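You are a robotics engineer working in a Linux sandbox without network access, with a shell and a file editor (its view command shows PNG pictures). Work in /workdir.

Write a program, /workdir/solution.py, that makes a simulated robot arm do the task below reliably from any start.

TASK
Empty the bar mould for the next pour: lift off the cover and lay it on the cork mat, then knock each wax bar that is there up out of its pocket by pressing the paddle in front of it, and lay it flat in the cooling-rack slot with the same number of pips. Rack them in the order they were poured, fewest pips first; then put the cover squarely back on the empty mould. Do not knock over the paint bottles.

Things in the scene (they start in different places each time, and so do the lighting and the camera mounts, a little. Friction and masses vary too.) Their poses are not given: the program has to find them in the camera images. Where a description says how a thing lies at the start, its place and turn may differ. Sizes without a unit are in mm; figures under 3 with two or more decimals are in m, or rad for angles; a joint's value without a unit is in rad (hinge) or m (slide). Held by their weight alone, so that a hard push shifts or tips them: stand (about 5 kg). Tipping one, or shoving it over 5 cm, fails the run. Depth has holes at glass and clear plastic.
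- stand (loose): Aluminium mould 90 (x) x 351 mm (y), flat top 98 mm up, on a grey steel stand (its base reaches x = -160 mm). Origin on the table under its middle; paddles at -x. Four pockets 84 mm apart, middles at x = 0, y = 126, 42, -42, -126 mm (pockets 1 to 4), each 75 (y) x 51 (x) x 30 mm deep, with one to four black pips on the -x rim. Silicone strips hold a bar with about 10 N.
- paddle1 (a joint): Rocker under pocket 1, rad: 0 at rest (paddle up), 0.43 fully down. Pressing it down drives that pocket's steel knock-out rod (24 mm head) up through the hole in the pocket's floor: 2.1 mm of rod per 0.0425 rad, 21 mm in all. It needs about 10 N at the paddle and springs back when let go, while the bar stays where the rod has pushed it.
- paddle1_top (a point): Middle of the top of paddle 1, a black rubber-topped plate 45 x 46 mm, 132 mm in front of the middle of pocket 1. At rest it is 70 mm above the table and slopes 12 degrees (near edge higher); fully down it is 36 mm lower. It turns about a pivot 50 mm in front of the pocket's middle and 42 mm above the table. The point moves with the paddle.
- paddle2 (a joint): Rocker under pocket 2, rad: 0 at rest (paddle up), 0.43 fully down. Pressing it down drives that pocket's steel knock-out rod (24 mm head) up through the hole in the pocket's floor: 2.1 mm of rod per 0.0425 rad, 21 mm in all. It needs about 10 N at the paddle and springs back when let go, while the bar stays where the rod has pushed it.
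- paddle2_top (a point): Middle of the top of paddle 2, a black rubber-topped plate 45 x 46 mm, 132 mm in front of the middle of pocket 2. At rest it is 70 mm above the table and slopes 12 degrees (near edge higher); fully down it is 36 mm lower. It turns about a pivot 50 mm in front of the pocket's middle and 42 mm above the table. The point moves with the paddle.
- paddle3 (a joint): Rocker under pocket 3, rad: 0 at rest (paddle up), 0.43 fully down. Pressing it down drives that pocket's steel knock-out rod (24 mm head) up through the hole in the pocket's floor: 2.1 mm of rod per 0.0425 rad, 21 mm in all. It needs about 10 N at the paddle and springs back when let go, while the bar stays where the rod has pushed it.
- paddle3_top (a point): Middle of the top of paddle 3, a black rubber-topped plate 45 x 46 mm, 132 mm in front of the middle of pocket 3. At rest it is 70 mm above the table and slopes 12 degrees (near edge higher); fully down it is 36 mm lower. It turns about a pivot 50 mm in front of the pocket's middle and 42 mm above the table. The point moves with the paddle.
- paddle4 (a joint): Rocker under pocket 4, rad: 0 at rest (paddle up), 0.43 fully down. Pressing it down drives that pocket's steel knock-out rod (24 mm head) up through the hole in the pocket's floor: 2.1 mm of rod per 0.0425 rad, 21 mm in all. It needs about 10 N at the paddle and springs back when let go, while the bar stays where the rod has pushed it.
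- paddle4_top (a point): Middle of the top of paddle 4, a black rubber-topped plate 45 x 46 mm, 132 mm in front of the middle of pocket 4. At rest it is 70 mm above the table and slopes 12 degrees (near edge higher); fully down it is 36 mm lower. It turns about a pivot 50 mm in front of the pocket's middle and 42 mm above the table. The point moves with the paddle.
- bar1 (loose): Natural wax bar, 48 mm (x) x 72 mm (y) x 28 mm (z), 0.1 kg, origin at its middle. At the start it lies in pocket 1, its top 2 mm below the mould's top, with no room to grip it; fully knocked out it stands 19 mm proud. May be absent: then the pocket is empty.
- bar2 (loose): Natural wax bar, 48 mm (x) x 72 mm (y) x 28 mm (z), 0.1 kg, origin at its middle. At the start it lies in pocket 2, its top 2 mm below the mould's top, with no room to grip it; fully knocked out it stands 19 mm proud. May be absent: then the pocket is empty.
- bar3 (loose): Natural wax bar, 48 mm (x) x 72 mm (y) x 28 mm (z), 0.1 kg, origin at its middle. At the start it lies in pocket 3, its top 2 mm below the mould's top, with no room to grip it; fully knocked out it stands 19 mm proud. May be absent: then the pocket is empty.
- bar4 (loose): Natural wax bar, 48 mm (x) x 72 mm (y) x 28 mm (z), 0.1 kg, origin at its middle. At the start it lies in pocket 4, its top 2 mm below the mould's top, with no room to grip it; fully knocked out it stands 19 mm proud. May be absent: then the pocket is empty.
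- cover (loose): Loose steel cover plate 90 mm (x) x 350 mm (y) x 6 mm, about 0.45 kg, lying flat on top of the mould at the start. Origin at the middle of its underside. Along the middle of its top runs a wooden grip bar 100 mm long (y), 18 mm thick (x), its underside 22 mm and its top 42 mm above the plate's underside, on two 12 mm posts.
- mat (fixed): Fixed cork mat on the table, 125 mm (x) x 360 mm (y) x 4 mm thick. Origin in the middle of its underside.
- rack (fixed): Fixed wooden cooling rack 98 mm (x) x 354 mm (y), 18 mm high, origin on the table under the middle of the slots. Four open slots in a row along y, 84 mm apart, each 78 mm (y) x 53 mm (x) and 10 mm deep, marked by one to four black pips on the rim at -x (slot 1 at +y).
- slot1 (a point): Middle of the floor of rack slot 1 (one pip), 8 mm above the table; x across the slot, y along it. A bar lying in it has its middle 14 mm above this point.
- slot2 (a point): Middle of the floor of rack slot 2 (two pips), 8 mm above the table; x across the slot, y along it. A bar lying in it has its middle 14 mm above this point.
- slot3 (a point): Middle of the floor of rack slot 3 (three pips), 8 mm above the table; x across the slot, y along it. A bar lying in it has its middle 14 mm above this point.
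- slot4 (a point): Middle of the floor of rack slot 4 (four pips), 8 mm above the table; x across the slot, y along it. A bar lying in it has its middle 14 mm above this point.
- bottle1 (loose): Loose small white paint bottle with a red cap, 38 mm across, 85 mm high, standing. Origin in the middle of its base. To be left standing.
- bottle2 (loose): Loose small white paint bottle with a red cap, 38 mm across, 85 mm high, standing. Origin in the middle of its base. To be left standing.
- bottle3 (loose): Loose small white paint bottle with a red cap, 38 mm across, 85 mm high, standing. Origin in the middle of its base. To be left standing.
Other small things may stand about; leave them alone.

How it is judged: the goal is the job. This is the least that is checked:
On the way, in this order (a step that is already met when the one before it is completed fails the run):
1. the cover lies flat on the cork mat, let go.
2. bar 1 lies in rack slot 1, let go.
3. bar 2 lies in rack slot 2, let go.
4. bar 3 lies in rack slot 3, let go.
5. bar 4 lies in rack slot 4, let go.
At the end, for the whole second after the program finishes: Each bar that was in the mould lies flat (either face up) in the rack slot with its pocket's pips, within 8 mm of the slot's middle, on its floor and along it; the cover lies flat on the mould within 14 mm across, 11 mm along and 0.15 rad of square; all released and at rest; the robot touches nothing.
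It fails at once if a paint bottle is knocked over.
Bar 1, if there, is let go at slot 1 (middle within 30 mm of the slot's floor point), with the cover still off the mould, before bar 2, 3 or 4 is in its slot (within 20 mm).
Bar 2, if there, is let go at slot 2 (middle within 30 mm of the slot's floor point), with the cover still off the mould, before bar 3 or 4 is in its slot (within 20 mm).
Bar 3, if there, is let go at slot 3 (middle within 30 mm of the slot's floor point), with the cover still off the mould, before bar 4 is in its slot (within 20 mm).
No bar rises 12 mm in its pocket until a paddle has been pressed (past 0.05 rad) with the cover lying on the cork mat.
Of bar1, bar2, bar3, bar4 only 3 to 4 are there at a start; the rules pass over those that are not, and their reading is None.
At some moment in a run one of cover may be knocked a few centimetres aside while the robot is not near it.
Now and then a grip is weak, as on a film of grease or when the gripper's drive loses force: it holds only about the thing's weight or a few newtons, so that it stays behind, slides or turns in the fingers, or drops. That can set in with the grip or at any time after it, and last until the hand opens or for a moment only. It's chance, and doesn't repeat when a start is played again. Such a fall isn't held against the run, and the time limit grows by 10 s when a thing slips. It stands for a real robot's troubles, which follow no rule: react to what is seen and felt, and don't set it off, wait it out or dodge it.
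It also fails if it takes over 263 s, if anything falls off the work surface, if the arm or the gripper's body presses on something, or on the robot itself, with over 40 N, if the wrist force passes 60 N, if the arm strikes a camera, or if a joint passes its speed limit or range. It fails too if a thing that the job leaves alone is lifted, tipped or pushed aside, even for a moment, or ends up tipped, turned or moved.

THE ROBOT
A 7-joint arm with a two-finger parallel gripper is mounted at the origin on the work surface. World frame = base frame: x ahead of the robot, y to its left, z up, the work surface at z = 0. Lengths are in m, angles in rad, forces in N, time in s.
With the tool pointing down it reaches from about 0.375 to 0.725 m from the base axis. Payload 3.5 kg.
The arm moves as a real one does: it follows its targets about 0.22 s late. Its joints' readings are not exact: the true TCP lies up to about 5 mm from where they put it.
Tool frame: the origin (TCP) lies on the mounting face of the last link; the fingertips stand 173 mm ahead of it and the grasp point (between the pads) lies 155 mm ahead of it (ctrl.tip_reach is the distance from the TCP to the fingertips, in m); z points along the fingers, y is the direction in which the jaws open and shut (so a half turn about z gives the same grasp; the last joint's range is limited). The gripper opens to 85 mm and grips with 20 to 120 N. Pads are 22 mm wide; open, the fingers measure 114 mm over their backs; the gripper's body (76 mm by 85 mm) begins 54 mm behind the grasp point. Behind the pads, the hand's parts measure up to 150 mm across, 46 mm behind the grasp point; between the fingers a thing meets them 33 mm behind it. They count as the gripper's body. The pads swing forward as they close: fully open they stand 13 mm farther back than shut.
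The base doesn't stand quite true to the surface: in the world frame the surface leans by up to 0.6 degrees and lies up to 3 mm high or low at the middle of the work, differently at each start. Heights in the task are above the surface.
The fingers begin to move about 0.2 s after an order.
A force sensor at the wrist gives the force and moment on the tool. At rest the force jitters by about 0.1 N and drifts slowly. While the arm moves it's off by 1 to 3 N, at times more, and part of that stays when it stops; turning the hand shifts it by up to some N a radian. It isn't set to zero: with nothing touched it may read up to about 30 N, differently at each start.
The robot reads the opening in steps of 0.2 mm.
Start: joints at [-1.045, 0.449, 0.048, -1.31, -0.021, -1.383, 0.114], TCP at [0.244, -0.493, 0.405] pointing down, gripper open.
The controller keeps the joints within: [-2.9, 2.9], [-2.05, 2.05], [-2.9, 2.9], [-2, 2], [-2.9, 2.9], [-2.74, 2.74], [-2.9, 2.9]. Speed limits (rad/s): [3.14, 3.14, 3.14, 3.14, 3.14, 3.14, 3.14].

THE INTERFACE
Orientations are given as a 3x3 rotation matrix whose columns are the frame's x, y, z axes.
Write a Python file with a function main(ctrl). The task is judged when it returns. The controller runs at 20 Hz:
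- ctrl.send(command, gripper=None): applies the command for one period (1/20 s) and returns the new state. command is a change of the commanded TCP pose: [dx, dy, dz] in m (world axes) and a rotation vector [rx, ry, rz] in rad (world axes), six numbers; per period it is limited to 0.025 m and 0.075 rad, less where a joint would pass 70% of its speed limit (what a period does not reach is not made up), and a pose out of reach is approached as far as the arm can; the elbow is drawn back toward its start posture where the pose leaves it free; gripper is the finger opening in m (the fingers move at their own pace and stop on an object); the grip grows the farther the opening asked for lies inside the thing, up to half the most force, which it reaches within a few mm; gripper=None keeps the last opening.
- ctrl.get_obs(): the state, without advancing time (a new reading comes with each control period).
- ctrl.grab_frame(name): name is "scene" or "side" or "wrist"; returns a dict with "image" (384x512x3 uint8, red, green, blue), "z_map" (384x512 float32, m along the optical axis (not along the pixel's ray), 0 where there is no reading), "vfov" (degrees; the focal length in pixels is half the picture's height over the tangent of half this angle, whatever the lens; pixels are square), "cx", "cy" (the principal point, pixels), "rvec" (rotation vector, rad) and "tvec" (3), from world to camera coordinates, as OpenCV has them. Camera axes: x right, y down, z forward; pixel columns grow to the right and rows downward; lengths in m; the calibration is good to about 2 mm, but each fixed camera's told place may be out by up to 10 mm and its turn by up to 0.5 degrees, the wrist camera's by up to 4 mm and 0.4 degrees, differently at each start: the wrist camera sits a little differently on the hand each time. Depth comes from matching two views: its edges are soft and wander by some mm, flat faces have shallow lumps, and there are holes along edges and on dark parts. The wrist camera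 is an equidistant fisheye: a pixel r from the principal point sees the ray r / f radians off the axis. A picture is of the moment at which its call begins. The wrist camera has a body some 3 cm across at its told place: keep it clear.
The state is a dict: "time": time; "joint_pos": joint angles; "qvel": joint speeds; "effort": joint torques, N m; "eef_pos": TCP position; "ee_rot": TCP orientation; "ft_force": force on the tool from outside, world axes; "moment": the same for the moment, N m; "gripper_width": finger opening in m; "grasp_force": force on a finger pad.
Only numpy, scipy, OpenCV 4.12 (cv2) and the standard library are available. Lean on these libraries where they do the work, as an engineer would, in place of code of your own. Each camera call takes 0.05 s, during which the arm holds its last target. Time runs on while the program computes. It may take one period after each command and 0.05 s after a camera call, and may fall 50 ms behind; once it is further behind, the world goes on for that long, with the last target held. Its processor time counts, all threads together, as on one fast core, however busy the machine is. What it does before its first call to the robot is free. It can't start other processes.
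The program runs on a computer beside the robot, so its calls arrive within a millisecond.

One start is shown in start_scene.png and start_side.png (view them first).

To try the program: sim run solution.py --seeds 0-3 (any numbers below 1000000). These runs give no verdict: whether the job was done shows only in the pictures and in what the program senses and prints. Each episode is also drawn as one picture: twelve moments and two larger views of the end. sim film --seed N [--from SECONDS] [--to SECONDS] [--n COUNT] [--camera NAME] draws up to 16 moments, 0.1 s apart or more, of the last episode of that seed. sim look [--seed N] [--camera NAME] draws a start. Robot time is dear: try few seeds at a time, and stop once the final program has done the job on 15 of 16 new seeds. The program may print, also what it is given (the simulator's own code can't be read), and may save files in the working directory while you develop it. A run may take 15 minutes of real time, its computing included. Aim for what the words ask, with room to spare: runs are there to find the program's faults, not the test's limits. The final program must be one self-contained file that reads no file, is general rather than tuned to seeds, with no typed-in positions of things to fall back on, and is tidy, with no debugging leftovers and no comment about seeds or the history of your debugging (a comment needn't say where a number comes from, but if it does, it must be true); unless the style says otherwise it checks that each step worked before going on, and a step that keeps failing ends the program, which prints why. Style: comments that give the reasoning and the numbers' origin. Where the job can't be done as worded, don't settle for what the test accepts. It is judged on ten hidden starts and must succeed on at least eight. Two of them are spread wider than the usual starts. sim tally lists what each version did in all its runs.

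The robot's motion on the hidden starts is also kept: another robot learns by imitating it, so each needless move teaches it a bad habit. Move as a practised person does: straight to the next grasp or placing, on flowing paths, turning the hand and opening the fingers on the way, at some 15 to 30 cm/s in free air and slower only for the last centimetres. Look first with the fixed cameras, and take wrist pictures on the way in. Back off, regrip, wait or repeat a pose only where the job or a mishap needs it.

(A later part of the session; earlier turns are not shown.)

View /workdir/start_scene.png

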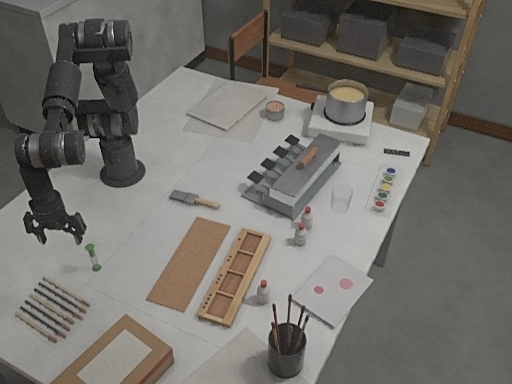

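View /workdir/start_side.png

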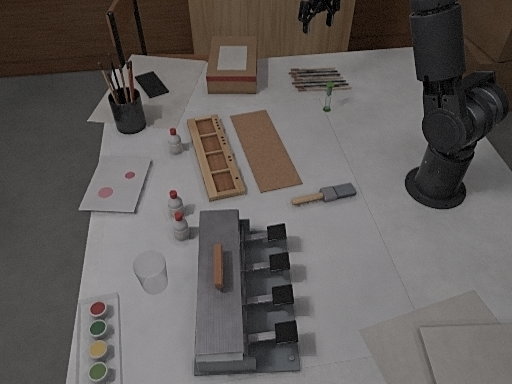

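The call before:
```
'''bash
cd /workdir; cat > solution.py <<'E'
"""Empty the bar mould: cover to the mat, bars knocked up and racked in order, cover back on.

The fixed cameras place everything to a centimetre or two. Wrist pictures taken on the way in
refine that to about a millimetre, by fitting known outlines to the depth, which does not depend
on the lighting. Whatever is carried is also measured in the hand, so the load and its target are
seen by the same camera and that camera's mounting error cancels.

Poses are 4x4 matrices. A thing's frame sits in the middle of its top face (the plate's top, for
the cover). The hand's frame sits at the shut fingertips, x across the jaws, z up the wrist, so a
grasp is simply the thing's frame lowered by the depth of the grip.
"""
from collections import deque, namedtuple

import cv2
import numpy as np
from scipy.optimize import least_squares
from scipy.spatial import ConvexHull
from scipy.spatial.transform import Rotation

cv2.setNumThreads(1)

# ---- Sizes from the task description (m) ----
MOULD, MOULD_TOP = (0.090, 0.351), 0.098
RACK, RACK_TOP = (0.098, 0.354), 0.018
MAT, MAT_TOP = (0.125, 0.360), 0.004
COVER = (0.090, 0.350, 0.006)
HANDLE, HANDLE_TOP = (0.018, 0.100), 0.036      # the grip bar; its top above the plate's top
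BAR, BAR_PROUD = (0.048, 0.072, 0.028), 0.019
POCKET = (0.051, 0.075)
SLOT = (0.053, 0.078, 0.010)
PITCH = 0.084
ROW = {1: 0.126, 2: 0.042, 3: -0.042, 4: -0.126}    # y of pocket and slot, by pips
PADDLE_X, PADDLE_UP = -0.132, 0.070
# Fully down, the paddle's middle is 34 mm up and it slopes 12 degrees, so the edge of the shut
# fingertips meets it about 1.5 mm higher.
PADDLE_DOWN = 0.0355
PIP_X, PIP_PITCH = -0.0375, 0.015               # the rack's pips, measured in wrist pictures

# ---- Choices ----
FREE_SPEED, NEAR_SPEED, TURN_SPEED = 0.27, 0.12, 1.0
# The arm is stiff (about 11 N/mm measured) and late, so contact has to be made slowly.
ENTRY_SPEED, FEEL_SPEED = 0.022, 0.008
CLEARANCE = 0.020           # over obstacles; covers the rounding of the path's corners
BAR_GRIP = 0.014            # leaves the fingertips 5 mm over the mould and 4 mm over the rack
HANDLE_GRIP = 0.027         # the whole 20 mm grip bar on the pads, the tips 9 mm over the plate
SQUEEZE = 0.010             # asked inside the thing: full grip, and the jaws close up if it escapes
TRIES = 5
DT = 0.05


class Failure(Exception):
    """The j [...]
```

```text
0.59 [ 0.615 -0.15   0.     0.15 ] [ 0.4025  0.26    0.     -0.06  ] [ 0.565   0.2575  0.     -0.03  ] 965
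0.54 [ 0.6025  0.1725  0.     -0.16  ] [ 0.41   -0.2675  0.      0.12  ] [ 0.555  -0.2675  0.      0.08  ] 981
0.58 [ 0.6025  0.225   0.     -0.14  ] [ 0.4775 -0.23    0.     -0.18  ] [ 0.6275 -0.2575  0.     -0.16  ] 944
0.58 [ 0.5725 -0.1475  0.      0.03  ] [ 0.41    0.3075  0.     -0.13  ] [ 0.565   0.2875  0.     -0.12  ] 974
0.6 [ 0.5725 -0.14    0.      0.18  ] [ 0.43    0.2675  0.     -0.09  ] [ 0.5925  0.255   0.     -0.02  ] 1039
0.58 [0.54   0.3025 0.     0.15  ] [ 0.41   -0.2625  0.     -0.03  ] [ 0.57 -0.28  0.   -0.08] 1036
0.56 [ 0.6425 -0.1675  0.      0.02  ] [ 0.325   0.3025  0.     -0.06  ] [ 0.475   0.2975  0.     -0.11  ] 1048
0.51 [ 0.6075  0.155   0.     -0.05  ] [ 0.3775 -0.2675  0.     -0.11  ] [ 0.5375 -0.2725  0.     -0.06  ] 1036
0.59 [0.595  0.2175 0.     0.11  ] [ 0.3525 -0.25    0.     -0.08  ] [ 0.505  -0.2525  0.     -0.05  ] 1043
0.57 [ 0.645  -0.1375  0.      0.1   ] [0.425 0.265 0.    0.09 ] [0.5875 0.28   0.     0.02  ] 1029
0.56 [ 0.61    0.1825  0.     -0.13  ] [ 0.365 -0.235  0.     0.12 ] [ 0.51  -0.225  0.     0.12 ] 911
0.49 [ 0.5675  0.2575  0.     -0.19  ] [ 0.4325 -0.2575  0.      0.14  ] [ 0.5925 -0.235   0.      0.1   ] 1041
filled [1, 2, 4]
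[0.001  0.0016 0.0054] [-0.0021 -0.0014  0.0077] [0.0011 0.0021 0.0049]
rack carry         8 [568.3 257.2  24.1 -29.1  16.1   5.7] [0.2 0.  0.3 2.3 6.5 0.9] 0.020 None
rack carry2        8 [567.5 257.8  23.2 -36.8   4.1   6.8] [0.1 0.  0.  1.2 0.2 0.3] 0.019 True
rack carry3        8 [566.7 257.7  23.  -38.6   2.6   6.6] [0.1 0.1 0.  1.  0.4 0.2] 0.019 True
rack overmat       8 [565.7 256.7  22.3 -41.3   1.3   6.4] [0.1 0.  0.  0.6 0.6 0.3] 0.021 True
rack cover on mat  8 [566.8 258.1  23.  -38.4   3.7   7.8] [0.1 0.  0.  0.7 0.6 0.2] 0.020 True
rack rack0.12      8 [568.7 257.3  22.  -39.5   2.8   6.4] [0.1 0.1 0.  1.8 0.7 0.2] 0.020 True
rack rack0.06      8 [568.5 257.5  21.6 -40.2   2.7   6.5] [0.1 0.1 0.  2.3 0.4 0.2] 0.021 True
mat carry         8 [406.5 269.7   9.6 -55.3   3.6   6.3] [0.3 0.1 0.  2.8 1.  0.4] 0.017 
mat carry2        0 0.005 
mat overmat       5 [403.3 261.3   8.8 -59.2   3.4   6.7] [0.5 8.8 0.  0.9 0.9 0.3] 0.020 
mat cover on mat  8 [404.  269.1   9.5 -58.2   2.4   7.3] [0.1 0.1 0.  0.5 0.5 0.3] 0.019 
mould paddle1       8 [ 618.4 -151.4  102.2  157.     0.9    3.5] [0.2 0.2 0.  1.2 0.6 0.1] 0.020 
mould paddle1b      8 [ 617.9 -152.2  101.7  155.2    1.2    3.3] [0.3 0.2 0.1 0.7 1.2 0.5] 0.019 
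mould pocket1       8 [ 620.7 -149.7  101.4  156.9    1.9    3.2] [0.2 0.2 0.  1.3 0.5 0.3] 0.020 
mould pocket4       8 [ 621.3 -151.2  102.2  155.8    2.3    1.7] [0.2 0.2 0.  1.9 0.5 0.4] 0.018 
cover in1           None 0.041
cover in2           None 0.013
cover in3           [ 622.5 -153.3  108.4  144.8   -0.9    1.5] 0.032
cover above         [ 622.6 -153.2  108.3  143.8   -1.3    1.9] 0.032
cover above2        [ 622.4 -152.3  108.   144.7   -1.4    1.8] 0.035
cover at            [ 622.1 -151.9  107.7  142.9   -0.7    2.4] 0.037
cover carry         [478.3 121.3 155.2  14.   -5.   -0.3] 0.036
cover overmat       [399.1 264.1  33.9 -66.1  -2.8   1.3] 0.034
cover cover on mat  [399.8 266.   15.3 -65.2   1.9   6.9] 0.033
cover rack0.12      [401.8 265.9  14.2 -62.2   1.5   6.9] 0.031
cover rack0.06      [402.2 265.   13.9 -68.1   0.9   6.4] 0.033
filled [1, 2, 3, 4]
[ 0.0132  0.0097 -0.0012] [0.0102 0.0062 0.0041] [ 0.0128  0.0101 -0.0016]
rack carry         7 [ 559.2 -266.    23.6   73.3   -5.7    6.6] [0.2 0.1 0.3 2.7 8.8 0.7] 0.023 None
rack carry2        8 [ 558.2 -266.5   24.2   77.2   -9.     6. ] [0.1 0.  0.  1.2 1.1 0.2] 0.021 None
rack carry3        8 [ 557.7 -267.    24.5   75.7  -11.7    5.2] [0.1 0.1 0.  0.6 0.1 0.1] 0.020 True
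rack overmat       8 [ 556.4 -267.5   24.5   72.5   -9.7    5.8] [0.1 0.1 0.  1.3 0.6 0.4] 0.027 True
rack cover on mat  7 [ 558.1 -266.8   24.6   74.4  -12.2    5.4] [0.1 0.1 0.  2.1 0.3 0.2] 0.026 True
rack rack0.12      8 [ 558.7 -266.5   23.    74.6  -12.6    5.5] [0.1 0.1 0.  1.2 0.4 0.1] 0.023 True
rack rack0.06      8 [ 558.4 -270.6   23.    75.8  -12.2    6. ] [0.4 7.  0.1 1.8 0.4 0.2] 0.024 True
mat carry         8 [ 413.1 -271.7    7.8  118.1  -21.7    5. ] [0.1 0.1 0.1 2.  2.2 0.3] 0.021 
mat carry2        0 0.006 
mat overmat       7 [ 411.7 -273.3   10.8  120.5   23.9    5.8] [ 1.2  7.2  1.5  1.2 28.9  1.2] 0.021 
mat cover on mat  8 [ 412.3 -275.2    8.7  117.2  -13.2    4.6] [0.3 2.4 0.  0.5 0.9 0.5] 0.025 
mould paddle1       8 [ 604.4  170.2  105.9 -181.7   -9.6   12.8] [0.1 0.1 0.  1.5 0.4 0.3] 0.030 
mould paddle1b      8 [ 603.7  169.8  105.7 -182.3   -6.1   14. ] [0.1 0.3 0.1 1.3 0.6 0.4] 0.025 
mould pocket1       8 [ 606.1  170.   105.  -178.7  -10.8   12.5] [0.1 0.1 0.1 1.2 0.6 0.5] 0.023 
mould pocket4       8 [ 607.   168.6  106.3 -178.7  -11.7   12. ] [0.3 0.1 0.1 2.3 0.2 0.5] 0.025 
cover in1           [ 605.7  170.   112.8 -165.9  -12.1   12.2] 0.042
cover in2           [ 605.9  171.1  112.  -170.1  -11.3   11.8] 0.045
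cover in3           [ 606.   172.   111.5 -170.2  -12.1   11.8] 0.043
cover above         [ 606.   170.8  111.4 -168.8  -12.2   11.7] 0.041
cover above2        [ 605.5  171.4  111.5 -170.4  -11.1   11.5] 0.041
cover at            [ 605.2  171.7  111.5 -166.7  -10.6   11.6] 0.049
cover carry         [ 472.6 -122.   158.7  -12.2  -10.5   10.2] 0.043
cover overmat       [ 404.8 -270.6   37.7  126.8   -9.5   11.1] 0.040
cover cover on mat  [ 406.1 -270.2   14.4  124.8  -15.6    4.4] 0.040
cover rack0.12      [ 406.5 -269.2   12.9  123.9  -12.5    4.9] 0.040
cover rack0.06      [ 406.9 -269.1   12.9  119.3  -13.5    5.4] 0.040
```

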